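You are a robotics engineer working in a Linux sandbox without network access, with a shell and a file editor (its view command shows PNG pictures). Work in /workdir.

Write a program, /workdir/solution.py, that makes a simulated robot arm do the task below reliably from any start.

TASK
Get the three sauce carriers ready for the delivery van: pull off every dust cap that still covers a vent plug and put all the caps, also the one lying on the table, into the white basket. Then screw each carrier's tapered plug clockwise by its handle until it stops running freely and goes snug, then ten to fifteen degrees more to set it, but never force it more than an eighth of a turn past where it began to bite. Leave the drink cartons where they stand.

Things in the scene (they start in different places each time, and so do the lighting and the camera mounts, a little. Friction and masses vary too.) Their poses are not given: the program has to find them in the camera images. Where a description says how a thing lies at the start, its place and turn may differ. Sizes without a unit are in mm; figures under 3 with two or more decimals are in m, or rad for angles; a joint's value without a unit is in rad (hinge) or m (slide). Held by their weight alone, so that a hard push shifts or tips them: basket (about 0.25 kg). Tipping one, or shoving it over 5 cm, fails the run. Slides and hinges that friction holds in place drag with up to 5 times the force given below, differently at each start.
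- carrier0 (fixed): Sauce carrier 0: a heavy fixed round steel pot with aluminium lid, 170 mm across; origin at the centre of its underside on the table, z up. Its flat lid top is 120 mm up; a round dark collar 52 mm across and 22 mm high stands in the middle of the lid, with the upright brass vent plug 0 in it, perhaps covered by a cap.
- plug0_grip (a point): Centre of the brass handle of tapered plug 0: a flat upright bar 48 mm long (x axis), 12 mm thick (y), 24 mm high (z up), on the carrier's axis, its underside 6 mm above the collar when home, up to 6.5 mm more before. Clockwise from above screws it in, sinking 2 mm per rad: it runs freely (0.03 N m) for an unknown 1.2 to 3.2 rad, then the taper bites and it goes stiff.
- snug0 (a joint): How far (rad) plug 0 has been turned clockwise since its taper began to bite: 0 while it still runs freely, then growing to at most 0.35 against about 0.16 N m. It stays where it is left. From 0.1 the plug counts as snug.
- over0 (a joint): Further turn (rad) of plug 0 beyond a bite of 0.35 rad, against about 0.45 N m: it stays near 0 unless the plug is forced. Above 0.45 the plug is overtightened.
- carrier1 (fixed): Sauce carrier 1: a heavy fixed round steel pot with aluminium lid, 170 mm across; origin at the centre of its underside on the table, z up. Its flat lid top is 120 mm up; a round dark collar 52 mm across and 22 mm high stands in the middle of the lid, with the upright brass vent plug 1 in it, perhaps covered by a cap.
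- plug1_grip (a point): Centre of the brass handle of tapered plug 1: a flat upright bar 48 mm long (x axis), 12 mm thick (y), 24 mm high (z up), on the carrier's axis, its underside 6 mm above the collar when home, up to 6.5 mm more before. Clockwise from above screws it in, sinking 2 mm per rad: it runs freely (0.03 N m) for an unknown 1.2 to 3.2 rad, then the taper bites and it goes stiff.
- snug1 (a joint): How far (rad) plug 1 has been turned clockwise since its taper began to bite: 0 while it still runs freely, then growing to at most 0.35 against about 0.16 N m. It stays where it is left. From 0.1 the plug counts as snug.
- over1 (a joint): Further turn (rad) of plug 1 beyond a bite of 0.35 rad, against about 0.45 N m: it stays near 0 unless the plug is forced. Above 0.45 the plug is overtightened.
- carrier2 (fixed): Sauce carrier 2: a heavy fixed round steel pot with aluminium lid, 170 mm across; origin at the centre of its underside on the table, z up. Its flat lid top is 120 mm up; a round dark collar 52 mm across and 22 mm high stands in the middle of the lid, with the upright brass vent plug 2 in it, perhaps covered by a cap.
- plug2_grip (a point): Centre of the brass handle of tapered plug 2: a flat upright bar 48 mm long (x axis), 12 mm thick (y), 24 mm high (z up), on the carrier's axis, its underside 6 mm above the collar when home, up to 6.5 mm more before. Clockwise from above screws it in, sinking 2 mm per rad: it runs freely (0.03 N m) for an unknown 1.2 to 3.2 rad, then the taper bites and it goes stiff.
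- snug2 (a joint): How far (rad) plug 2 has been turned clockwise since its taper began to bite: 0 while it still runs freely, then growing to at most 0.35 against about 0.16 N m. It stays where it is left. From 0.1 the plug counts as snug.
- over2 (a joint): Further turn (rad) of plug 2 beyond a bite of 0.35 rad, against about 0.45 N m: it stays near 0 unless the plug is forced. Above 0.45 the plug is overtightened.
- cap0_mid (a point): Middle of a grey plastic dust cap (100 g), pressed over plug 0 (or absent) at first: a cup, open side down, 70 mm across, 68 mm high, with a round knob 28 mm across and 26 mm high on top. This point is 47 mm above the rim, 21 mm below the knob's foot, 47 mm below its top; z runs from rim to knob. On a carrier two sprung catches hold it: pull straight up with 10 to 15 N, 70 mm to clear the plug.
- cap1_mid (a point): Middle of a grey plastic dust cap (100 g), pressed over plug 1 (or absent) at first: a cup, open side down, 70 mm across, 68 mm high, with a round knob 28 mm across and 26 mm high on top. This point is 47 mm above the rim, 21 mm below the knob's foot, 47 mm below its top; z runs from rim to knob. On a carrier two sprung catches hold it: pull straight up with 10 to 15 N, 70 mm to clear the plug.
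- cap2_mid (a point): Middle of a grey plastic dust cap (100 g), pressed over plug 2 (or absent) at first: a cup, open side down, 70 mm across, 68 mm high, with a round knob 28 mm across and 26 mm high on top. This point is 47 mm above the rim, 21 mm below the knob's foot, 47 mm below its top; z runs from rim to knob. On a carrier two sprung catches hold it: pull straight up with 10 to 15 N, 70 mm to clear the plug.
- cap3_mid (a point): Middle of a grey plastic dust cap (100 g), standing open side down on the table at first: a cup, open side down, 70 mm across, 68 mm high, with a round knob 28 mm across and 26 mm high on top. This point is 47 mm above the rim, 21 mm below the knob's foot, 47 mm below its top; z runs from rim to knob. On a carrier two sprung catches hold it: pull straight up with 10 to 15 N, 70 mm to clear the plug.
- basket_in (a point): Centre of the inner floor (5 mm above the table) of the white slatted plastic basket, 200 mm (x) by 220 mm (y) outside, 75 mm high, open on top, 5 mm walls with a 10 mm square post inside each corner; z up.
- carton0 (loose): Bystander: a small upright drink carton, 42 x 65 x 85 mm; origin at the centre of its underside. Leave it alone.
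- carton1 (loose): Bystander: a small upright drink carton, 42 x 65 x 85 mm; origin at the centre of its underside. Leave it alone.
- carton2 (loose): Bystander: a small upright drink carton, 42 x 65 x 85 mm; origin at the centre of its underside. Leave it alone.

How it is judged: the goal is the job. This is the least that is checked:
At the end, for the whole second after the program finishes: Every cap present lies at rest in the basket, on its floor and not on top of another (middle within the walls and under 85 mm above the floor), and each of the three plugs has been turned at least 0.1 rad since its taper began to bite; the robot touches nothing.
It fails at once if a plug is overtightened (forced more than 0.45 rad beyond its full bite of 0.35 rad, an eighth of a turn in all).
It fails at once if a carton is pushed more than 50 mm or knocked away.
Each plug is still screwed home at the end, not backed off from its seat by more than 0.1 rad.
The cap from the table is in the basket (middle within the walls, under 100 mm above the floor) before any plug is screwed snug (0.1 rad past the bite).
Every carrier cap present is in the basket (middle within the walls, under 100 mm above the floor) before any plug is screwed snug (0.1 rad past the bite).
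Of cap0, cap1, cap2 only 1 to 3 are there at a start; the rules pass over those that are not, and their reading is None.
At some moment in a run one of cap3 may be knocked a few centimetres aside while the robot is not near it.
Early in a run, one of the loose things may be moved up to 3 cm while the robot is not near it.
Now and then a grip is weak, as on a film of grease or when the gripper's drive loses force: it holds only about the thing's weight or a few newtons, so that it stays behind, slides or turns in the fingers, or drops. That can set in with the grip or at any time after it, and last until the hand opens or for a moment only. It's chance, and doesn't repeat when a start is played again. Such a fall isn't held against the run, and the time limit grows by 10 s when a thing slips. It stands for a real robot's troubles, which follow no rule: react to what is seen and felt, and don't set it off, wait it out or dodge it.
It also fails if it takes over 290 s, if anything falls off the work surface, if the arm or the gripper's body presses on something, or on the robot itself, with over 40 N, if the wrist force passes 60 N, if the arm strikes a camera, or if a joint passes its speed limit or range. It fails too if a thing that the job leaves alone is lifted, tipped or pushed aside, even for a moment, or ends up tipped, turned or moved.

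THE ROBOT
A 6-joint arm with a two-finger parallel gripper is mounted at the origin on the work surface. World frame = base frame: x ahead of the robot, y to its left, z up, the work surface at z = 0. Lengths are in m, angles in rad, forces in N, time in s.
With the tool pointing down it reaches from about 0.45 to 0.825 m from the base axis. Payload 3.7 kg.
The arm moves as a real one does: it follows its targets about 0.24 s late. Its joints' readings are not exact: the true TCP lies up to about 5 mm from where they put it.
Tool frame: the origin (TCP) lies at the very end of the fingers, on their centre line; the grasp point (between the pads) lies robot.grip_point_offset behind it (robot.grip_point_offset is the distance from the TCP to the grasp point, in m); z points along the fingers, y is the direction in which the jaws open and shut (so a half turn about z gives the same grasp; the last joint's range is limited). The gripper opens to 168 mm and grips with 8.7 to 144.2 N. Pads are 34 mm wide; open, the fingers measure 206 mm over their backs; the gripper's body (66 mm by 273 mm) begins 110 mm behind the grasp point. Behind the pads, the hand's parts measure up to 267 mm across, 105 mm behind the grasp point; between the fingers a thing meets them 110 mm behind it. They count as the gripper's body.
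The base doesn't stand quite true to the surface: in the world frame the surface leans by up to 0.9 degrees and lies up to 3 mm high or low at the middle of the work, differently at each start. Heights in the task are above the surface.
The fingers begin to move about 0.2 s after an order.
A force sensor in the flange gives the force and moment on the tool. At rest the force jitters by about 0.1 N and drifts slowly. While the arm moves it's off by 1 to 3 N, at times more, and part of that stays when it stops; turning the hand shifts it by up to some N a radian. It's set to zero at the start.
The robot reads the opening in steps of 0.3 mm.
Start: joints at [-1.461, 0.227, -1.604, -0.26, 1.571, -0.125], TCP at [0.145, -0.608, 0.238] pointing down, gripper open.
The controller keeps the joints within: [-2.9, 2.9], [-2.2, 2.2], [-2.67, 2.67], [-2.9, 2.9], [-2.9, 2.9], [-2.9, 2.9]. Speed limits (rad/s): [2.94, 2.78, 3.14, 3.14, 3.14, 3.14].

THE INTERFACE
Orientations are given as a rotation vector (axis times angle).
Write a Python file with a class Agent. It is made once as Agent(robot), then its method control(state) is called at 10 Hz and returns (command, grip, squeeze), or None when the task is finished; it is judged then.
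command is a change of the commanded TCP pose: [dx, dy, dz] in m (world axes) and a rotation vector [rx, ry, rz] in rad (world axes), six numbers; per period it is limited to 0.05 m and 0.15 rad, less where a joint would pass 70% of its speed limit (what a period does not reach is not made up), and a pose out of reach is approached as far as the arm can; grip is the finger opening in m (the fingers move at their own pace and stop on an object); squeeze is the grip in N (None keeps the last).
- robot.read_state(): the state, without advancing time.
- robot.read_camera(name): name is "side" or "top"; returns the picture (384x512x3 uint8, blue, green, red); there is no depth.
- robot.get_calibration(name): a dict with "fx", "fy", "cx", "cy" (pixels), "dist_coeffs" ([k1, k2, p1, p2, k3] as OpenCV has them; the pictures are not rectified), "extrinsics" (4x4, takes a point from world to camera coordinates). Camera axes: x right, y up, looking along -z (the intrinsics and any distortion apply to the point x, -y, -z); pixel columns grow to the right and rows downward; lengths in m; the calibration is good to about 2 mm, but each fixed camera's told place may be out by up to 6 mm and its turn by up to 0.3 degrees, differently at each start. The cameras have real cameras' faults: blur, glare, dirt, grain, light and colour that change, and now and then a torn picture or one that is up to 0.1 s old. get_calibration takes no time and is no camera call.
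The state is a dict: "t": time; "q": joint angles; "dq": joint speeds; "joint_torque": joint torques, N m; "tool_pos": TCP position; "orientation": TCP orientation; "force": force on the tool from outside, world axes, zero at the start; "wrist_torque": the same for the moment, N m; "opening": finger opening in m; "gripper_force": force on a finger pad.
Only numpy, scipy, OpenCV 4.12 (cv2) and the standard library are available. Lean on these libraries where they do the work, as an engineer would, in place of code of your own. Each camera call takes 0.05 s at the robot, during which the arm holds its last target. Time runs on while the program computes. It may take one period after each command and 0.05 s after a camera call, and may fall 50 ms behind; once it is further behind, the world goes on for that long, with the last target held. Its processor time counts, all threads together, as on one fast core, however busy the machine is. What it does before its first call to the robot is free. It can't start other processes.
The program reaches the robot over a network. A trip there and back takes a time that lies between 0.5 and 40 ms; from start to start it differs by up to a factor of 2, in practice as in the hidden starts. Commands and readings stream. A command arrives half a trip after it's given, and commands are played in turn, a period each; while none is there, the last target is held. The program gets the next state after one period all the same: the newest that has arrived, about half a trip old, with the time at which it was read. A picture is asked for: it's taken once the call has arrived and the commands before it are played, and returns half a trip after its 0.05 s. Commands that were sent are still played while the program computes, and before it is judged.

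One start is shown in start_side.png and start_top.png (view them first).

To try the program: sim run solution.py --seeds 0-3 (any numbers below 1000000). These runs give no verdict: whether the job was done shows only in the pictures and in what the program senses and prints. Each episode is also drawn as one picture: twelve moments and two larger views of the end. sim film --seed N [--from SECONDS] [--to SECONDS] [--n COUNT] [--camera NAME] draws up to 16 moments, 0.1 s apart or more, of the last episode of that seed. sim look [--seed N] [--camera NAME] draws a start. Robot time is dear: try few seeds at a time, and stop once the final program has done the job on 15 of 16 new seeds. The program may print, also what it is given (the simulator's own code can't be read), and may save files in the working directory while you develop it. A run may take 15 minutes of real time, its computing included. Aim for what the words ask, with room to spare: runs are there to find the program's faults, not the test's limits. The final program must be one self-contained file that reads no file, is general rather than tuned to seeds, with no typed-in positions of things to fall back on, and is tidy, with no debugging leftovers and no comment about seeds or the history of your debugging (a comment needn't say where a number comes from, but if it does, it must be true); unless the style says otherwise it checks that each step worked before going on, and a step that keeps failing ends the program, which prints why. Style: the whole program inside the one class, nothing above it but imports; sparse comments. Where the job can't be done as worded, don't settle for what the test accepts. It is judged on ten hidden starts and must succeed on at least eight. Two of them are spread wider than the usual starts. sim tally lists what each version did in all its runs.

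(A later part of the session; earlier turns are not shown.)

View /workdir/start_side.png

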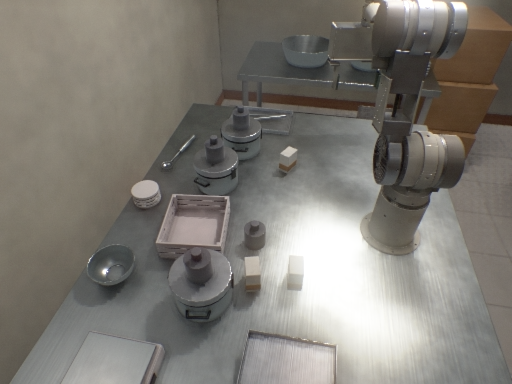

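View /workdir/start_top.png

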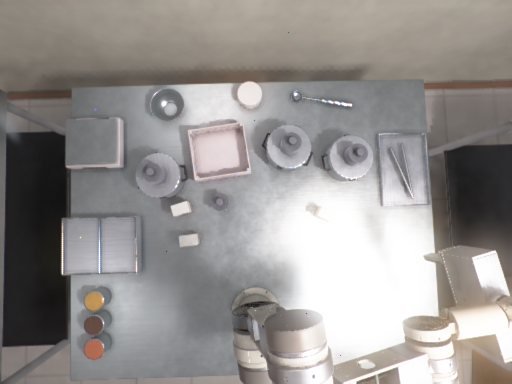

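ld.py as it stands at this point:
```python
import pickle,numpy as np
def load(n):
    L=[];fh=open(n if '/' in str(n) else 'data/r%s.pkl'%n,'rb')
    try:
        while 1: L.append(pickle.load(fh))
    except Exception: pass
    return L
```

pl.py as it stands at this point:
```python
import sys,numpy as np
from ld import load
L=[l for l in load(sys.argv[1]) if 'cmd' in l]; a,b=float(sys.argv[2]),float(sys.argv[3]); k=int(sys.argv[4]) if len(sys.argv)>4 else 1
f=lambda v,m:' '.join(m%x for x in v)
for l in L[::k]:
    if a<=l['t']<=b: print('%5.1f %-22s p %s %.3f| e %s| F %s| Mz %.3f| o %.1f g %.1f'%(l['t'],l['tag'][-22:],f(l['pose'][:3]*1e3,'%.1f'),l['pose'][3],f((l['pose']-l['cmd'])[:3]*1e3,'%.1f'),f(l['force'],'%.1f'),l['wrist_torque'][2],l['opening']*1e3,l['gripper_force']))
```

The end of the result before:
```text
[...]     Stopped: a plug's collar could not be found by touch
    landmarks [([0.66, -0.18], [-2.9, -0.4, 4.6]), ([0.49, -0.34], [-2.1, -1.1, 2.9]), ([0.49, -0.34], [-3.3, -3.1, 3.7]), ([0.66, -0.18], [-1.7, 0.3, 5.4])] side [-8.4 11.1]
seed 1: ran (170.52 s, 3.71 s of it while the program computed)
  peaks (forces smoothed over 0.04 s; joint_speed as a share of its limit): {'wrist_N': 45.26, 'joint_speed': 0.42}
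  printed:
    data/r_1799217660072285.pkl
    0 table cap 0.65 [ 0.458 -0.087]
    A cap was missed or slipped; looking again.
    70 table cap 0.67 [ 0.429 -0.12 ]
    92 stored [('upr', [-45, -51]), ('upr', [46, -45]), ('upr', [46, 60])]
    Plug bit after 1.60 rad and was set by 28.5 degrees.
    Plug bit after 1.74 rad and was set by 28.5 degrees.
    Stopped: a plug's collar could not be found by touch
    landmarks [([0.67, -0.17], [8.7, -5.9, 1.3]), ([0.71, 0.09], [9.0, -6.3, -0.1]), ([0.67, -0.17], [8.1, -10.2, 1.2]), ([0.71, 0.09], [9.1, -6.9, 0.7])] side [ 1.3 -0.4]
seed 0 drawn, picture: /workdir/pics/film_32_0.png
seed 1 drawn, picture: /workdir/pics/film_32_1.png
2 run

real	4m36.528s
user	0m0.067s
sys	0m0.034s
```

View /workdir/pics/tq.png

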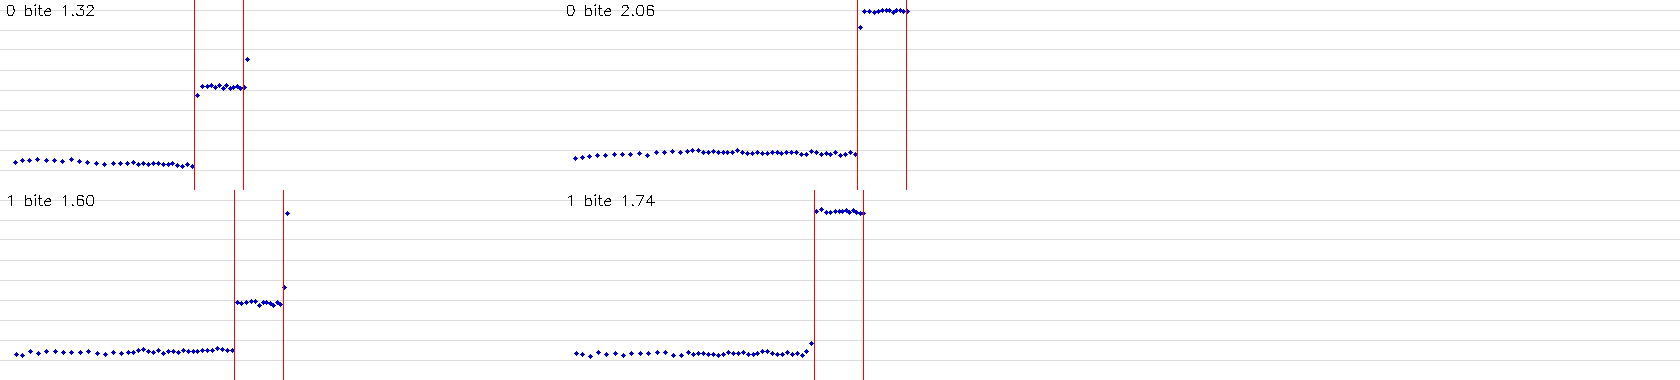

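```bash
cd /workdir; cat > tl.py <<'E'
import sys,numpy as np,itertools
from ld import load
L=[l for l in load(sys.argv[1]) if 'cmd' in l]
a,b=(float(sys.argv[2]),float(sys.argv[3])) if len(sys.argv)>2 else (0,999)
for k,g in itertools.groupby([l for l in L if a<=l['t']<=b],lambda l:'/'.join([x for x in l['tag'].split('/') if x not in('wait','settle')][:2])):
    g=list(g); F=np.array([l['force'] for l in g])
    print('%5.1f %4.1f %-28s p %s dF %.0f o %.1f g %.0f'%(g[0]['t'],len(g)/10,k,(g[-1]['pose']*1e3).round(0).astype(int),np.linalg.norm(F-F[0],axis=1).max(),g[-1]['opening']*1e3,g[-1]['gripper_force']))
E
python3 tl.py 1; python3 tl.py 0 115 160
```

View /workdir/pics/film_32_1.png

```text
  0.0  2.8 pull_cap/travel              p [ 668 -173  261   -8] dF 6 o 58.1 g 0
  5.4  3.0 pull_cap/touch               p [ 669 -169  192    0] dF 12 o 58.1 g 0
  8.4  1.3 pull_cap/pinch               p [ 670 -173  195    0] dF 12 o 28.0 g 10
  9.7  0.5 pull_cap/release             p [ 670 -172  193    1] dF 8 o 47.1 g 0
 10.2  1.5 pull_cap/move                p [  670  -173   193 -1286] dF 4 o 58.1 g 0
 11.7  0.3 pull_cap                     p [  670  -173   193 -1523] dF 1 o 58.1 g 0
 12.0  2.4 pull_cap/pinch               p [  678  -175   194 -1572] dF 16 o 27.7 g 10
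 14.4  0.3 pull_cap                     p [  678  -175   194 -1572] dF 1 o 27.1 g 60
 14.7  1.3 pull_cap/rise                p [  678  -174   246 -1571] dF 18 o 27.1 g 60
 16.0  0.2 pull_cap                     p [  678  -174   268 -1571] dF 1 o 27.1 g 60
 16.2  0.1 store_cap/rise               p [  678  -174   274 -1571] dF 0 o 27.1 g 60
 16.3  1.8 store_cap/move               p [  471  -403   287 -1574] dF 2 o 27.1 g 60
 18.1  0.3 store_cap                    p [  444  -420   286 -1572] dF 1 o 27.1 g 60
 18.4  6.5 store_cap/touch              p [  439  -422    82 -1571] dF 19 o 27.1 g 60
 24.9  0.4 store_cap/release            p [  439  -422    82 -1571] dF 2 o 32.8 g 0
 25.3  1.0 look/rise                    p [  441  -424   210 -1571] dF 3 o 43.2 g 0
 26.3  1.3 look/move                    p [  207  -586   261 -2034] dF 4 o 43.2 g 0
 27.6  3.1 pull_cap/travel              p [716  77 261  -9] dF 9 o 58.1 g 0
 31.6  2.9 pull_cap/touch               p [715  81 190   0] dF 14 o 58.1 g 0
 34.5  0.7 pull_cap/pinch               p [716  81 192   0] dF 1 o 27.7 g 10
 35.2  0.5 pull_cap/release             p [716  81 192   0] dF 0 o 47.1 g 0
 35.7  1.5 pull_cap/move                p [ 716   81  192 1287] dF 4 o 58.1 g 0
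 37.2  0.3 pull_cap                     p [ 716   81  192 1524] dF 1 o 58.1 g 0
 37.5  0.7 pull_cap/pinch               p [ 716   82  192 1571] dF 3 o 27.7 g 10
 38.2  0.3 pull_cap                     p [ 716   82  192 1571] dF 1 o 28.0 g 3
 38.5  1.3 pull_cap/rise                p [ 716   82  244 1571] dF 3 o 0.6 g 0
 39.8  0.2 pull_cap                     p [ 717   82  267 1571] dF 1 o 0.6 g 0
 40.0  0.3 look/release                 p [ 716   82  275 1571] dF 1 o 0.6 g 0
 40.3  2.7 look/move                    p [ 205 -597  263  202] dF 5 o 10.6 g 0
 43.0  3.1 pull_cap/travel              p [718  77 261   2] dF 3 o 58.1 g 0
 47.1  5.3 pull_cap/touch               p [717  81 190   0] dF 11 o 58.1 g 0
 52.4  0.7 pull_cap/pinch               p [718  80 192   0] dF 1 o 27.7 g 10
 53.1  0.5 pull_cap/release             p [718  80 192   0] dF 1 o 47.4 g 0
 53.6  1.5 pull_cap/move                p [ 718   80  192 1287] dF 4 o 58.1 g 0
 55.1  0.3 pull_cap                     p [ 718   80  192 1524] dF 1 o 58.1 g 0
 55.4  0.7 pull_cap/pinch               p [ 718   80  192 1571] dF 1 o 27.7 g 10
 56.1  0.3 pull_cap                     p [ 718   80  192 1571] dF 0 o 27.1 g 60
 56.4  1.3 pull_cap/rise                p [ 718   80  245 1571] dF 13 o 27.1 g 60
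 57.7  0.2 pull_cap                     p [ 719   80  267 1571] dF 1 o 27.1 g 60
 57.9  0.1 store_cap/rise               p [ 719   80  273 1571] dF 0 o 27.1 g 60
 58.0  2.5 store_cap/move               p [ 557 -398  286 1567] dF 2 o 27.1 g 60
 60.5  0.3 store_cap                    p [ 536 -422  286 1570] dF 1 o 27.1 g 60
 60.8  6.5 store_cap/touch              p [ 532 -427   80 1571] dF 20 o 27.1 g 60
 67.3  0.4 store_cap/release            p [ 531 -426   80 1571] dF 2 o 32.8 g 0
 67.7  1.0 look/rise                    p [ 533 -428  210 1571] dF 3 o 43.2 g 0
 68.7  1.5 look/move                    p [ 206 -599  261  999] dF 4 o 43.2 g 0
 70.2  2.3 pick_cap/travel              p [ 439 -133  262 1692] dF 3 o 58.1 g 0
 74.1  4.9 pick_cap/touch               p [ 437 -126   73 1701] dF 34 o 58.1 g 0
 79.2  0.6 pick_cap/pinch               p [ 438 -126   75 1701] dF 1 o 27.7 g 10
 79.8  0.3 pick_cap                     p [ 438 -126   75 1701] dF 0 o 27.4 g 40
 80.1  0.5 pick_cap/rise                p [ 437 -126   83 1702] dF 1 o 27.4 g 40
 80.6  0.9 store_cap/rise               p [ 439 -127  174 1702] dF 2 o 27.4 g 40
 81.5  1.2 store_cap/move               p [ 517 -268  210 1599] dF 2 o 27.4 g 40
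 82.7  0.3 store_cap                    p [ 531 -308  209 1574] dF 1 o 27.4 g 40
 83.0  5.9 store_cap/touch              p [ 534 -315   79 1571] dF 22 o 27.4 g 40
 88.9  0.4 store_cap/release            p [ 533 -314   79 1571] dF 2 o 32.8 g 0
 89.3  1.0 look/rise                    p [ 536 -316  210 1571] dF 3 o 43.5 g 0
 90.3  1.6 look/move                    p [ 209 -588  261  876] dF 4 o 43.5 g 0
 91.9  2.4 centre_on_plug/travel        p [ 675 -183  260 -177] dF 5 o 86.0 g 0
 95.5  3.4 centre_on_plug/touch         p [ 678 -175  129 -196] dF 28 o 86.0 g 0
 98.9  1.9 centre_on_plug/pinch         p [ 677 -179  130 -196] dF 27 o 51.4 g 10
100.8  0.4 centre_on_plug/release       p [ 677 -179  130 -196] dF 5 o 56.5 g 0
101.2  1.5 centre_on_plug/move          p [ 678 -179  155 1090] dF 4 o 68.1 g 0
102.7  0.4 centre_on_plug               p [ 678 -179  160 1353] dF 2 o 68.1 g 0
103.1  7.8 turn_plug/turn_plug          p [ 679 -179  158 -726] dF 15 o 11.9 g 45
110.9  0.6 release                      p [ 678 -179  156 -732] dF 8 o 47.1 g 0
111.5  0.7 rise/move                    p [ 679 -179  208 -730] dF 2 o 64.1 g 0
112.2  1.7 centre_on_plug/travel        p [716  76 261 365] dF 5 o 86.0 g 0
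113.9  3.2 centre_on_plug/touch         p [716  81 129 393] dF 19 o 86.0 g 0
117.1  0.7 centre_on_plug/pinch         p [716  81 130 393] dF 4 o 51.4 g 10
117.8  0.4 centre_on_plug/release       p [716  81 130 393] dF 1 o 56.5 g 0
118.2  1.5 centre_on_plug/move          p [ 716   81  155 1679] dF 5 o 68.1 g 0
119.7  0.4 centre_on_plug               p [ 716   81  161 1942] dF 1 o 68.1 g 0
120.1  7.6 turn_plug/turn_plug          p [ 717   81  157 -275] dF 11 o 11.9 g 45
127.7  0.6 release                      p [ 717   81  156 -283] dF 10 o 47.1 g 0
128.3  0.7 rise/move                    p [ 717   81  208 -281] dF 2 o 64.1 g 0
129.0  2.0 centre_on_plug/travel        p [ 520  246  262 1278] dF 6 o 86.0 g 0
131.0  3.9 centre_on_plug/touch         p [ 517  248  131 1310] dF 47 o 86.0 g 0
134.9  1.3 centre_on_plug/pinch         p [ 514  248  132 1309] dF 11 o 57.2 g 10
136.2  0.4 look/release                 p [ 514  248  132 1308] dF 8 o 58.1 g 9
136.6  0.7 look/rise                    p [ 515  249  195 1309] dF 3 o 67.2 g 0
137.3  2.9 look/move                    p [ 210 -585  260 -356] dF 7 o 67.2 g 0
140.2  3.3 centre_on_plug/travel        p [ 518  244  261 1302] dF 8 o 86.0 g 0
144.6  3.9 centre_on_plug/touch         p [ 517  248  131 1309] dF 48 o 86.0 g 0
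148.5  1.2 centre_on_plug/pinch         p [ 515  248  132 1309] dF 11 o 57.5 g 10
149.7  0.4 look/release                 p [ 515  248  132 1309] dF 10 o 57.8 g 9
150.1  0.7 look/rise                    p [ 517  248  196 1309] dF 3 o 67.5 g 0
150.8  2.9 look/move                    p [ 210 -585  260 -355] dF 7 o 67.5 g 0
153.7  3.3 centre_on_plug/travel        p [ 518  245  261 1302] dF 8 o 86.0 g 0
158.1  3.9 centre_on_plug/touch         p [ 517  248  131 1309] dF 48 o 86.0 g 0
162.0  1.2 centre_on_plug/pinch         p [ 515  248  132 1309] dF 10 o 57.2 g 10
163.2  0.4 look/release                 p [ 515  248  132 1309] dF 9 o 57.8 g 9
163.6  0.7 look/rise                    p [ 517  248  196 1309] dF 3 o 67.2 g 0
164.3  2.9 look/move                    p [ 210 -585  260 -355] dF 7 o 67.2 g 0
167.2  0.4 release                      p [ 145 -608  261 -464] dF 1 o 72.4 g 0
168.7  0.6                              p [ 145 -608  261 -464] dF 0 o 87.2 g 0
115.0  3.2 turn_plug/turn_plug          p [  655  -181   162 -1633] dF 14 o 11.9 g 45
118.2  0.6 release                      p [  655  -180   161 -1639] dF 11 o 45.9 g 0
118.8  0.7 rise/move                    p [  655  -180   208 -1639] dF 2 o 64.1 g 0
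119.5  1.3 centre_on_plug/travel        p [  684    49   260 -1633] dF 3 o 86.0 g 0
120.8  3.5 centre_on_plug/touch         p [  684    54   135 -1636] dF 10 o 86.0 g 0
124.3  1.1 centre_on_plug/pinch         p [  684    54   136 -1637] dF 5 o 58.1 g 10
125.4  0.4 look/release                 p [  684    54   136 -1637] dF 11 o 57.2 g 11
125.8  0.7 look/rise                    p [  685    54   195 -1636] dF 2 o 68.1 g 0
126.5  2.6 look/move                    p [  208  -594   261 -2958] dF 7 o 68.1 g 0
129.1  3.0 centre_on_plug/travel        p [  684    49   260 -1642] dF 9 o 86.0 g 0
133.3  3.6 centre_on_plug/touch         p [  684    54   135 -1636] dF 19 o 86.0 g 0
136.9  1.0 centre_on_plug/pinch         p [  684    54   136 -1636] dF 5 o 58.4 g 10
137.9  0.4 look/release                 p [  684    54   136 -1636] dF 12 o 57.2 g 11
138.3  0.7 look/rise                    p [  685    54   195 -1636] dF 3 o 68.1 g 0
139.0  2.6 look/move                    p [  208  -594   261 -2959] dF 8 o 68.1 g 0
141.6  3.0 centre_on_plug/travel        p [  684    49   260 -1642] dF 10 o 86.0 g 0
145.8  3.6 centre_on_plug/touch         p [  684    54   135 -1636] dF 19 o 86.0 g 0
149.4  1.0 centre_on_plug/pinch         p [  684    54   136 -1636] dF 5 o 58.4 g 10
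150.4  0.4 look/release                 p [  684    54   136 -1636] dF 12 o 57.2 g 11
150.8  0.7 look/rise                    p [  685    54   195 -1636] dF 3 o 68.1 g 0
151.5  2.6 look/move                    p [  208  -594   261 -2959] dF 7 o 68.1 g 0
154.1  0.4 release                      p [  145  -608   261 -3062] dF 1 o 72.4 g 0
155.7  0.6                              p [  145  -608   261 -3062] dF 1 o 88.2 g 0
```

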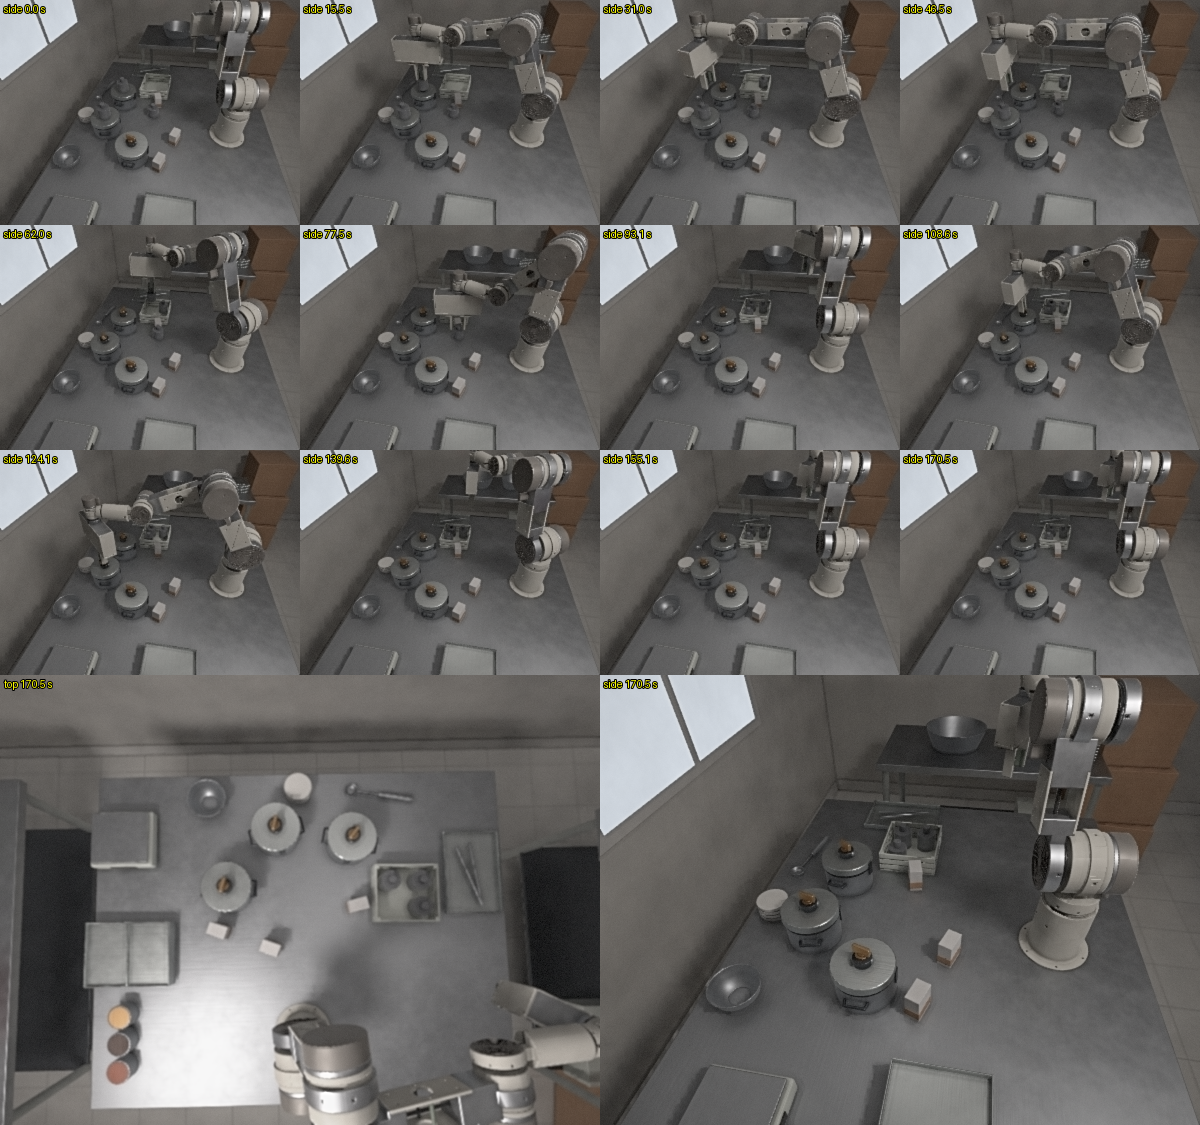

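```bash
cd /workdir; python3 pl.py 1 133.6 136.3; echo; python3 pl.py 1 98 101;echo; python3 pl.py 1 78 79.3; echo; python3 pl.py 1 37.8 39.2; python3 pl.py 1 103 106 ; python3 pl.py 0 123 125.5
python3 - <<'E'
from ld import load
import numpy as np,cv2
for s in(0,1):
  for l in load(s):
    if 'plug' in l: print(np.array(l['plug']['samples'])[-10:,1].round(2))
Z=[]
for s in(0,1):
  P=[l for l in load(s) if l.get('photo')=='side']
  Z.append(cv2.resize(P[-1]['image'].astype(np.uint8)[120:280,140:290],None,fx=6,fy=6,interpolation=cv2.INTER_CUBIC))
cv2.imwrite('pics/z.png',np.hstack(Z))
E
```

View /workdir/pics/z.png

```text
133.6 centre_on_plug/touch   p 516.5 247.8 126.5 1.309| e 0.1 -0.5 3.1| F -2.4 6.8 0.3| Mz 0.090| o 86.0 g 0.0
133.7 centre_on_plug/touch   p 516.5 247.8 125.9 1.309| e 0.1 -0.5 3.1| F -2.7 6.7 0.5| Mz 0.090| o 86.0 g 0.0
133.8 centre_on_plug/touch   p 516.5 247.8 125.3 1.309| e 0.1 -0.5 3.1| F -2.6 6.7 0.3| Mz 0.098| o 86.0 g 0.0
133.9 centre_on_plug/touch   p 516.5 247.8 124.7 1.309| e 0.1 -0.5 3.1| F -2.7 6.8 0.3| Mz 0.092| o 86.0 g 0.0
134.0 centre_on_plug/touch   p 516.5 247.8 124.1 1.309| e 0.1 -0.5 3.1| F -2.3 6.6 0.2| Mz 0.092| o 86.0 g 0.0
134.1 centre_on_plug/touch   p 516.5 247.8 123.4 1.309| e 0.0 -0.5 3.1| F -2.1 6.6 -0.2| Mz 0.091| o 86.0 g 0.0
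134.2 centre_on_plug/touch   p 516.5 247.8 122.8 1.309| e 0.0 -0.5 3.1| F -2.7 6.7 0.5| Mz 0.098| o 86.0 g 0.2
134.3 tre_on_plug/touch/wait p 516.7 247.8 122.8 1.310| e 0.2 -0.4 -8.0| F -18.9 0.2 23.7| Mz 0.629| o 86.0 g 11.8
134.4 tre_on_plug/touch/wait p 516.8 247.9 122.8 1.311| e 0.3 -0.3 -8.0| F -28.0 -5.1 38.0| Mz 0.970| o 86.3 g 19.0
134.5 tre_on_plug/touch/wait p 516.5 247.8 122.9 1.311| e -0.0 -0.5 -7.9| F -2.4 6.3 -0.1| Mz 0.088| o 86.0 g 0.0
134.6 tre_on_plug/touch/wait p 515.4 247.4 124.9 1.310| e -1.1 -0.8 -5.9| F -3.0 7.2 -0.5| Mz 0.097| o 86.0 g 0.0
134.7 tre_on_plug/touch/wait p 516.3 247.7 128.9 1.310| e -0.2 -0.5 -1.9| F -2.5 6.4 -0.1| Mz 0.095| o 86.0 g 0.0
134.8 tre_on_plug/touch/wait p 516.6 247.8 130.8 1.310| e 0.1 -0.4 0.1| F -2.6 6.4 0.9| Mz 0.086| o 86.0 g 0.0
134.9 tre_on_plug/pinch/wait p 516.4 247.8 131.1 1.309| e -0.1 -0.5 0.3| F -2.4 6.5 0.6| Mz 0.089| o 86.0 g 0.0
135.0 tre_on_plug/pinch/wait p 516.3 247.7 131.1 1.309| e -0.2 -0.5 0.3| F -2.5 6.4 -0.0| Mz 0.089| o 86.0 g 0.0
135.1 tre_on_plug/pinch/wait p 516.4 247.7 131.3 1.309| e -0.1 -0.5 0.5| F -2.5 6.5 0.2| Mz 0.091| o 86.0 g 0.0
135.2 tre_on_plug/pinch/wait p 516.4 247.8 131.5 1.309| e -0.1 -0.5 0.7| F -2.9 6.3 -0.1| Mz 0.098| o 80.9 g 0.0
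135.3 centre_on_plug/pinch   p 516.5 247.8 131.6 1.309| e -0.0 -0.4 0.8| F -2.9 6.1 -0.0| Mz 0.093| o 66.6 g 0.0
135.4 centre_on_plug/pinch   p 515.9 248.4 131.4 1.309| e -0.6 0.2 0.6| F -12.6 8.1 4.2| Mz 0.078| o 57.2 g 8.8
135.5 tre_on_plug/pinch/wait p 515.9 248.4 131.4 1.309| e 2.6 -0.6 0.7| F -7.2 7.9 2.2| Mz 0.015| o 57.2 g 10.3
135.6 tre_on_plug/pinch/wait p 515.9 248.4 131.4 1.309| e 2.5 -0.6 0.6| F -8.2 7.9 2.4| Mz 0.034| o 57.2 g 10.0
135.7 tre_on_plug/pinch/wait p 515.7 248.4 131.5 1.309| e 2.4 -0.6 0.7| F -5.8 7.4 -1.5| Mz 0.072| o 57.2 g 9.9
135.8 tre_on_plug/pinch/wait p 514.7 248.4 131.6 1.309| e 1.4 -0.6 0.8| F -2.3 8.6 -4.2| Mz 0.036| o 57.2 g 10.0
135.9 tre_on_plug/pinch/wait p 514.1 248.4 131.8 1.309| e 0.8 -0.7 1.0| F -0.2 8.1 -6.1| Mz 0.004| o 57.2 g 10.0
136.0 tre_on_plug/pinch/wait p 514.0 248.4 131.9 1.309| e 0.6 -0.7 1.2| F 0.8 8.3 -5.8| Mz 0.004| o 57.2 g 10.0
136.1 tre_on_plug/pinch/wait p 513.9 248.4 131.9 1.309| e -0.4 -0.5 1.1| F 1.0 7.9 -5.1| Mz 0.003| o 57.2 g 10.0
136.2 look/release           p 513.8 248.4 131.9 1.309| e -0.4 -0.5 1.1| F 1.3 7.8 -4.7| Mz -0.001| o 57.2 g 10.0

 98.0 centre_on_plug/touch   p 678.0 -175.0 122.5 -0.196| e 0.1 -0.5 3.1| F 1.6 4.0 0.8| Mz 0.072| o 86.0 g 0.0
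 98.1 centre_on_plug/touch   p 678.0 -175.0 121.9 -0.196| e 0.1 -0.5 3.1| F 1.9 3.7 0.9| Mz 0.061| o 86.0 g 0.0
 98.2 centre_on_plug/touch   p 678.0 -175.0 121.3 -0.196| e 0.1 -0.5 3.1| F 1.2 3.9 2.4| Mz 0.050| o 86.0 g 1.4
 98.3 tre_on_plug/touch/wait p 678.1 -175.1 121.2 -0.198| e 0.2 -0.6 -8.0| F -8.2 8.9 13.0| Mz -0.568| o 86.0 g 6.1
 98.4 tre_on_plug/touch/wait p 678.2 -175.1 121.2 -0.198| e 0.3 -0.6 -8.1| F -14.3 12.0 21.1| Mz -0.932| o 86.0 g 10.1
 98.5 tre_on_plug/touch/wait p 677.9 -175.1 121.3 -0.198| e 0.0 -0.5 -7.9| F 2.8 3.2 0.7| Mz 0.064| o 86.0 g 0.1
 98.6 tre_on_plug/touch/wait p 676.9 -174.7 123.1 -0.197| e -1.0 -0.1 -6.1| F 1.9 3.8 -0.3| Mz 0.069| o 86.0 g 0.0
 98.7 tre_on_plug/touch/wait p 677.7 -174.9 127.1 -0.197| e -0.2 -0.4 -2.1| F 1.4 3.8 0.6| Mz 0.069| o 86.0 g 0.0
 98.8 tre_on_plug/touch/wait p 678.1 -174.9 129.2 -0.196| e 0.2 -0.4 0.0| F 1.5 3.8 -0.2| Mz 0.061| o 86.0 g 0.0
 98.9 tre_on_plug/pinch/wait p 677.9 -174.8 129.6 -0.196| e 0.0 -0.3 0.3| F 1.2 3.4 -0.2| Mz 0.060| o 86.0 g 0.0
 99.0 tre_on_plug/pinch/wait p 677.9 -174.7 129.5 -0.196| e -0.1 -0.2 0.3| F 1.6 3.5 -0.5| Mz 0.061| o 86.0 g 0.0
 99.1 tre_on_plug/pinch/wait p 677.9 -174.7 129.6 -0.196| e -0.0 -0.2 0.4| F 1.5 3.7 -0.1| Mz 0.066| o 86.0 g 0.0
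 99.2 tre_on_plug/pinch/wait p 678.0 -174.7 129.9 -0.196| e 0.0 -0.2 0.6| F 1.6 3.8 -0.1| Mz 0.068| o 80.9 g 0.0
 99.3 centre_on_plug/pinch   p 678.0 -174.8 130.0 -0.196| e 0.1 -0.3 0.8| F 1.6 3.8 -0.2| Mz 0.062| o 66.6 g 0.0
 99.4 centre_on_plug/pinch   p 676.8 -178.4 130.1 -0.196| e -1.1 -3.9 0.9| F 7.0 -19.4 -13.3| Mz 0.396| o 52.0 g 10.3
 99.5 centre_on_plug/pinch   p 676.7 -178.8 130.1 -0.198| e -1.2 -4.2 0.8| F 2.1 -6.9 -6.0| Mz 0.191| o 51.4 g 10.0
 99.6 tre_on_plug/pinch/wait p 676.7 -178.8 130.1 -0.198| e -0.2 0.8 0.8| F 2.1 -7.3 -6.3| Mz 0.188| o 51.4 g 10.0
 99.7 tre_on_plug/pinch/wait p 676.7 -178.8 130.1 -0.198| e -0.2 0.8 0.8| F 2.0 -7.2 -6.2| Mz 0.182| o 51.4 g 10.0
 99.8 tre_on_plug/pinch/wait p 676.7 -178.8 130.1 -0.198| e -0.2 0.8 0.8| F 1.3 -2.9 -3.7| Mz 0.161| o 51.4 g 10.0
 99.9 tre_on_plug/pinch/wait p 676.7 -178.8 130.0 -0.197| e -0.2 0.7 0.8| F -1.5 4.0 -1.3| Mz 0.119| o 51.4 g 10.0
100.0 tre_on_plug/pinch/wait p 676.8 -178.9 130.0 -0.196| e -0.2 0.7 0.8| F -2.6 6.9 -0.9| Mz 0.097| o 51.4 g 10.0
100.1 tre_on_plug/pinch/wait p 676.8 -178.9 130.0 -0.196| e -0.1 0.7 0.8| F -2.3 7.5 -1.9| Mz 0.106| o 51.4 g 10.0
100.2 tre_on_plug/pinch/wait p 676.8 -178.9 130.0 -0.196| e -0.4 -0.5 0.8| F -2.1 7.5 -1.5| Mz 0.096| o 51.4 g 10.0
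100.3 tre_on_plug/pinch/wait p 676.8 -178.9 130.0 -0.196| e -0.4 -0.5 0.8| F -1.9 7.8 -1.7| Mz 0.088| o 51.4 g 10.0
100.4 tre_on_plug/pinch/wait p 676.8 -178.9 130.0 -0.196| e -0.4 -0.5 0.8| F -2.4 7.9 -1.6| Mz 0.090| o 51.4 g 10.0
100.5 tre_on_plug/pinch/wait p 676.8 -178.9 130.0 -0.196| e -0.4 -0.5 0.8| F -2.3 8.0 -1.7| Mz 0.090| o 51.4 g 10.0
100.6 tre_on_plug/pinch/wait p 676.8 -178.9 130.0 -0.196| e -0.4 -0.5 0.8| F -2.3 7.7 -1.6| Mz 0.089| o 51.4 g 10.0
100.7 tre_on_plug/pinch/wait p 676.8 -178.9 130.0 -0.196| e -0.4 -0.5 0.8| F -2.3 8.0 -1.7| Mz 0.088| o 51.4 g 10.0
100.8 centre_on_plug/release p 676.8 -178.9 130.0 -0.196| e -0.4 -0.5 0.8| F -2.3 7.2 -1.6| Mz 0.095| o 51.4 g 10.0
100.9 centre_on_plug/release p 676.8 -178.9 130.0 -0.196| e -0.4 -0.5 0.8| F -3.4 7.2 -1.4| Mz 0.108| o 51.1 g 20.0

 78.0 pick_cap/touch         p 437.6 -126.5 78.0 1.702| e 0.1 -0.5 6.0| F -4.0 5.7 0.5| Mz 0.081| o 58.1 g 0.0
 78.1 pick_cap/touch         p 437.6 -126.5 76.6 1.702| e 0.1 -0.5 5.9| F -4.1 6.3 0.3| Mz 0.086| o 58.1 g 0.0
 78.2 pick_cap/touch         p 437.6 -126.5 75.2 1.702| e 0.1 -0.5 5.9| F -3.8 5.6 0.3| Mz 0.075| o 58.1 g 0.0
 78.3 pick_cap/touch         p 437.6 -126.5 73.8 1.702| e 0.1 -0.5 5.9| F -4.3 6.7 0.3| Mz 0.080| o 58.1 g 0.0
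 78.4 pick_cap/touch         p 437.6 -126.5 72.4 1.702| e 0.1 -0.5 5.9| F -4.1 5.7 1.0| Mz 0.084| o 58.1 g 0.0
 78.5 pick_cap/touch         p 437.6 -126.5 71.0 1.702| e 0.1 -0.5 5.9| F -4.1 6.2 1.8| Mz 0.085| o 58.1 g 0.5
 78.6 pick_cap/touch/wait    p 438.7 -127.2 70.8 1.701| e 1.1 -1.2 -3.0| F -7.1 8.8 20.0| Mz 0.003| o 58.1 g 9.7
 78.7 pick_cap/touch/wait    p 439.9 -128.0 70.7 1.701| e 2.4 -1.9 -3.1| F -9.3 9.9 33.2| Mz -0.012| o 58.1 g 16.6
 78.8 pick_cap/touch/wait    p 439.9 -128.1 70.7 1.701| e 2.4 -2.1 -3.1| F -3.8 5.4 25.8| Mz 0.192| o 58.1 g 12.9
 78.9 pick_cap/touch/wait    p 437.7 -127.1 71.0 1.701| e 0.1 -1.0 -2.7| F -3.7 5.5 1.2| Mz 0.085| o 58.1 g 0.3
 79.0 pick_cap/touch/wait    p 436.7 -126.5 72.2 1.701| e -0.8 -0.4 -1.6| F -3.7 6.3 -0.3| Mz 0.070| o 58.1 g 0.0
 79.1 pick_cap/touch/wait    p 437.0 -126.5 73.4 1.701| e -0.5 -0.4 -0.3| F -3.0 6.5 0.1| Mz 0.062| o 58.1 g 0.0
 79.2 pick_cap/pinch/wait    p 437.2 -126.5 73.9 1.701| e -0.3 -0.4 0.1| F -3.5 6.1 -0.3| Mz 0.074| o 58.1 g 0.0

 37.8 pull_cap/pinch/wait    p 715.6 81.5 191.9 1.569| e 0.1 -0.5 1.0| F -3.3 6.6 -0.2| Mz 0.089| o 52.6 g 0.0
 37.9 pull_cap/pinch         p 715.6 81.5 191.9 1.570| e 0.1 -0.5 1.0| F -3.5 6.8 -0.1| Mz 0.088| o 38.6 g 0.0
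 38.0 pull_cap/pinch         p 715.9 81.6 192.3 1.571| e 0.4 -0.4 1.3| F -0.1 7.5 -0.6| Mz 0.107| o 27.7 g 10.0
 38.1 pull_cap/pinch/wait    p 715.9 81.6 192.3 1.571| e -0.1 -0.4 1.4| F -0.9 7.1 -1.4| Mz 0.102| o 27.7 g 10.0
 38.2 pull_cap/wait          p 715.9 81.6 192.3 1.571| e -0.1 -0.4 1.4| F -1.4 7.0 -0.3| Mz 0.093| o 28.0 g 3.3
 38.3 pull_cap/wait          p 715.8 81.6 192.3 1.571| e -0.2 -0.4 1.3| F -0.9 6.6 -0.1| Mz 0.085| o 28.0 g 2.9
 38.4 pull_cap/wait          p 715.8 81.6 192.3 1.571| e -0.2 -0.4 1.4| F -1.3 6.7 -0.5| Mz 0.076| o 28.0 g 2.9
 38.5 pull_cap/rise/move     p 715.9 81.6 192.3 1.571| e -0.1 -0.4 -0.6| F -1.4 6.6 0.0| Mz 0.088| o 28.0 g 2.9
 38.6 pull_cap/rise/move     p 716.0 81.6 192.1 1.571| e -0.0 -0.4 -4.8| F -1.7 6.7 0.0| Mz 0.077| o 28.0 g 2.9
 38.7 pull_cap/rise/move     p 715.9 81.6 192.1 1.571| e -0.1 -0.4 -8.8| F -1.5 6.6 -0.3| Mz 0.086| o 28.0 g 2.9
 38.8 pull_cap/rise/move     p 715.8 81.6 192.8 1.571| e -0.2 -0.4 -12.2| F -1.1 6.3 -0.8| Mz 0.079| o 28.0 g 2.9
 38.9 pull_cap/rise/move     p 715.8 81.6 195.1 1.571| e -0.3 -0.4 -13.9| F -1.7 6.9 -0.9| Mz 0.085| o 28.0 g 2.9
 39.0 pull_cap/rise/move     p 715.9 81.6 199.1 1.571| e -0.1 -0.4 -11.9| F -1.8 7.2 -0.3| Mz 0.078| o 28.0 g 2.9
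 39.1 pull_cap/rise/move     p 716.1 81.6 203.5 1.571| e 0.0 -0.4 -11.8| F -3.0 6.8 -0.2| Mz 0.081| o 27.7 g 2.9
103.0 centre_on_plug/wait    p 677.6 -178.9 160.5 1.353| e 0.4 -0.5 0.3| F -2.8 7.1 -0.2| Mz 0.097| o 68.1 g 0.0
103.1 g/turn_plug/pinch/wait p 677.4 -178.9 160.7 1.365| e 0.2 -0.5 0.4| F -2.5 7.0 0.4| Mz 0.095| o 68.1 g 0.0
103.2 g/turn_plug/pinch/wait p 677.3 -178.9 160.8 1.370| e 0.1 -0.5 0.6| F -2.6 6.9 0.1| Mz 0.087| o 68.1 g 0.0
103.3 g/turn_plug/pinch/wait p 677.3 -178.9 161.0 1.373| e 0.1 -0.5 0.8| F -2.8 6.8 0.2| Mz 0.083| o 68.1 g 0.0
103.4 g/turn_plug/pinch/wait p 677.3 -178.8 161.1 1.374| e 0.1 -0.5 0.8| F -2.6 6.9 0.1| Mz 0.085| o 62.6 g 0.0
103.5 n_plug/turn_plug/pinch p 677.2 -178.8 161.1 1.374| e 0.1 -0.4 0.9| F -2.6 6.8 -0.0| Mz 0.094| o 48.6 g 0.0
103.6 n_plug/turn_plug/pinch p 677.2 -178.8 161.1 1.374| e 0.1 -0.4 0.9| F -2.6 6.6 -0.4| Mz 0.087| o 33.1 g 0.0
103.7 n_plug/turn_plug/pinch p 677.2 -178.8 161.1 1.374| e 0.1 -0.4 0.9| F -2.7 6.8 -0.0| Mz 0.092| o 17.6 g 0.0
103.8 n_plug/turn_plug/pinch p 677.7 -178.7 161.6 1.375| e 0.5 -0.4 1.3| F 6.2 5.4 -6.3| Mz 0.071| o 12.2 g 10.0
103.9 g/turn_plug/pinch/wait p 677.7 -178.7 161.6 1.375| e -0.6 -0.1 1.3| F 6.3 5.2 -6.5| Mz 0.077| o 12.2 g 9.9
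104.0 g/turn_plug/pinch/wait p 677.7 -178.7 161.6 1.375| e -0.6 -0.1 1.3| F 6.4 5.3 -6.6| Mz 0.075| o 12.2 g 9.9
104.1 g/turn_plug/pinch/wait p 677.7 -178.7 161.7 1.375| e -0.6 -0.2 1.4| F 5.7 5.6 -9.0| Mz 0.084| o 12.2 g 9.9
104.2 g/turn_plug/pinch/wait p 677.9 -178.8 161.6 1.375| e -0.4 -0.2 1.4| F 4.0 5.5 -8.2| Mz 0.078| o 12.2 g 9.8
104.3 g/turn_plug/pinch/wait p 678.2 -178.8 161.6 1.375| e -0.1 -0.3 1.4| F 2.2 6.2 -6.3| Mz 0.084| o 12.2 g 9.9
104.4 g/turn_plug/pinch/wait p 678.3 -178.9 161.6 1.375| e -0.0 -0.3 1.4| F 2.0 5.9 -5.9| Mz 0.076| o 12.2 g 10.0
104.5 rn_plug/turn_plug/wait p 678.4 -178.9 161.6 1.375| e 0.1 -0.3 1.4| F 1.6 6.1 -5.2| Mz 0.078| o 12.2 g 9.9
104.6 rn_plug/turn_plug/wait p 678.5 -178.9 161.6 1.375| e 0.2 -0.3 1.4| F 1.7 6.9 -4.7| Mz 0.064| o 11.9 g 44.9
104.7 rn_plug/turn_plug/wait p 678.6 -178.9 161.5 1.375| e 0.2 -0.4 1.3| F 0.9 7.0 -3.2| Mz 0.068| o 11.9 g 44.9
104.8 rn_plug/turn_plug/wait p 678.6 -178.9 161.5 1.375| e 0.3 -0.4 1.3| F 0.0 7.4 -2.5| Mz 0.061| o 11.9 g 44.9
104.9 turn_plug/turn_plug    p 678.6 -179.0 161.5 1.375| e 0.3 -0.4 1.4| F -0.1 7.3 -1.7| Mz 0.072| o 11.9 g 44.9
105.0 turn_plug/turn_plug    p 678.6 -179.0 161.5 1.375| e 0.3 -0.4 1.5| F -0.3 7.7 -1.1| Mz 0.064| o 11.9 g 44.9
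105.1 turn_plug/turn_plug    p 678.6 -179.0 161.4 1.363| e 0.3 -0.4 1.6| F 0.1 7.7 -0.7| Mz 0.126| o 11.9 g 44.9
105.2 turn_plug/turn_plug    p 678.6 -179.0 161.4 1.329| e 0.3 -0.4 1.6| F 0.7 8.0 -0.6| Mz 0.124| o 11.9 g 44.9
105.3 turn_plug/turn_plug    p 678.6 -178.9 161.3 1.282| e 0.3 -0.4 1.7| F 1.7 8.2 -0.5| Mz 0.120| o 11.9 g 44.9
105.4 turn_plug/turn_plug    p 678.6 -178.9 161.2 1.228| e 0.3 -0.3 1.7| F 1.9 7.7 -1.7| Mz 0.143| o 11.9 g 44.9
105.5 turn_plug/turn_plug    p 678.6 -178.9 161.1 1.170| e 0.2 -0.3 1.7| F 2.7 7.2 -1.6| Mz 0.132| o 11.9 g 44.9
105.6 turn_plug/turn_plug    p 678.6 -178.9 161.0 1.111| e 0.3 -0.3 1.7| F 3.0 8.1 -2.3| Mz 0.142| o 11.9 g 44.9
105.7 turn_plug/turn_plug    p 678.6 -178.9 160.9 1.052| e 0.3 -0.3 1.7| F 2.7 8.1 -2.4| Mz 0.142| o 11.9 g 44.9
105.8 turn_plug/turn_plug    p 678.6 -178.9 160.8 0.992| e 0.3 -0.3 1.7| F 3.5 8.0 -3.8| Mz 0.139| o 11.9 g 44.9
105.9 turn_plug/turn_plug    p 678.7 -178.9 160.7 0.932| e 0.4 -0.3 1.8| F 3.2 7.6 -3.7| Mz 0.142| o 11.9 g 44.9
123.0 centre_on_plug/touch   p 683.5 53.7 131.4 -1.636| e 0.1 -0.5 2.7| F 1.4 0.1 0.2| Mz -0.001| o 86.0 g 0.0
123.1 centre_on_plug/touch   p 683.5 53.7 130.8 -1.636| e 0.1 -0.5 2.7| F 1.1 -0.3 0.2| Mz 0.001| o 86.0 g 0.0
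123.2 centre_on_plug/touch   p 683.5 53.7 130.2 -1.636| e 0.1 -0.5 2.7| F 0.9 0.3 0.3| Mz 0.009| o 86.0 g 0.0
123.3 centre_on_plug/touch   p 683.5 53.7 129.6 -1.636| e 0.0 -0.5 2.7| F 1.3 0.2 0.1| Mz 0.000| o 86.0 g 0.0
123.4 centre_on_plug/touch   p 683.5 53.7 129.0 -1.636| e 0.1 -0.5 2.7| F 1.1 0.3 -0.1| Mz 0.004| o 86.0 g 0.0
123.5 centre_on_plug/touch   p 683.5 53.7 128.4 -1.636| e 0.1 -0.5 2.7| F 1.3 0.4 -0.4| Mz 0.006| o 86.0 g 0.0
123.6 centre_on_plug/touch   p 683.5 53.7 127.8 -1.636| e 0.1 -0.5 2.7| F 1.6 -0.3 0.0| Mz 0.011| o 86.0 g 0.0
123.7 tre_on_plug/touch/wait p 683.6 53.7 127.2 -1.636| e 0.1 -0.5 -8.0| F -0.2 0.2 4.0| Mz 0.020| o 86.0 g 2.1
123.8 tre_on_plug/touch/wait p 683.8 53.7 127.2 -1.636| e 0.3 -0.5 -8.1| F -5.6 0.3 7.7| Mz 0.072| o 86.0 g 3.9
123.9 tre_on_plug/touch/wait p 683.7 53.7 127.2 -1.636| e 0.2 -0.5 -8.0| F 4.8 -0.2 2.1| Mz -0.026| o 86.0 g 1.2
124.0 tre_on_plug/touch/wait p 682.4 53.8 128.8 -1.636| e -1.1 -0.4 -6.4| F 1.0 0.4 -0.8| Mz -0.000| o 86.0 g 0.0
124.1 tre_on_plug/touch/wait p 683.2 53.7 132.8 -1.636| e -0.3 -0.4 -2.5| F 1.0 -0.2 -0.4| Mz -0.004| o 86.0 g 0.0
124.2 tre_on_plug/touch/wait p 683.6 53.7 134.9 -1.636| e 0.2 -0.5 -0.3| F 1.0 -0.5 -0.0| Mz 0.003| o 86.0 g 0.0
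124.3 tre_on_plug/pinch/wait p 683.5 53.7 135.2 -1.636| e -0.0 -0.5 0.0| F 1.3 -0.2 -0.5| Mz -0.002| o 86.0 g 0.0
124.4 tre_on_plug/pinch/wait p 683.3 53.7 135.2 -1.636| e -0.1 -0.5 -0.0| F 1.1 -0.4 -0.5| Mz -0.001| o 86.0 g 0.0
124.5 tre_on_plug/pinch/wait p 683.4 53.7 135.3 -1.636| e -0.1 -0.4 0.1| F 1.0 -0.3 -0.4| Mz -0.005| o 86.0 g 0.0
124.6 tre_on_plug/pinch/wait p 683.4 53.7 135.5 -1.636| e -0.0 -0.5 0.3| F 1.2 -0.6 -0.3| Mz 0.001| o 81.8 g 0.0
124.7 centre_on_plug/pinch   p 683.5 53.7 135.6 -1.636| e 0.0 -0.5 0.4| F 1.1 -0.2 -0.4| Mz -0.005| o 67.8 g 0.0
124.8 centre_on_plug/pinch   p 683.6 53.6 135.8 -1.637| e 0.1 -0.5 0.6| F 4.2 -1.5 -4.0| Mz -0.127| o 58.4 g 9.9
124.9 centre_on_plug/pinch   p 683.6 53.7 135.8 -1.637| e 0.1 -0.5 0.6| F 3.8 -1.4 -3.9| Mz -0.181| o 57.5 g 10.8
125.0 centre_on_plug/pinch   p 683.6 53.7 135.8 -1.637| e 0.1 -0.5 0.6| F 4.0 -1.4 -3.7| Mz -0.089| o 58.7 g 9.5
125.1 centre_on_plug/pinch   p 683.6 53.7 135.8 -1.637| e 0.1 -0.5 0.6| F 4.3 -1.6 -3.6| Mz -0.144| o 57.8 g 10.3
125.2 centre_on_plug/pinch   p 683.6 53.7 135.8 -1.637| e 0.1 -0.5 0.6| F 3.9 -1.1 -3.8| Mz -0.119| o 58.4 g 9.9
125.3 tre_on_plug/pinch/wait p 683.6 53.7 135.8 -1.637| e -0.3 -0.5 0.6| F 3.8 -1.5 -3.8| Mz -0.124| o 58.1 g 10.0
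125.4 look/release           p 683.6 53.7 135.8 -1.637| e -0.3 -0.5 0.5| F 4.0 -1.3 -3.6| Mz -0.128| o 58.1 g 10.0
[0.42 0.41 0.41 0.55 0.92 1.   1.   1.   0.99 0.99]
[0.8  0.79 0.79 0.92 1.02 1.02 1.01 1.01 1.01 1.01]
[0.29 0.28 0.36 0.73 1.   1.01 1.02 1.   1.   1.02]
[0.75 0.74 0.73 0.73 0.99 1.01 1.   0.99 0.99 0.99]
```

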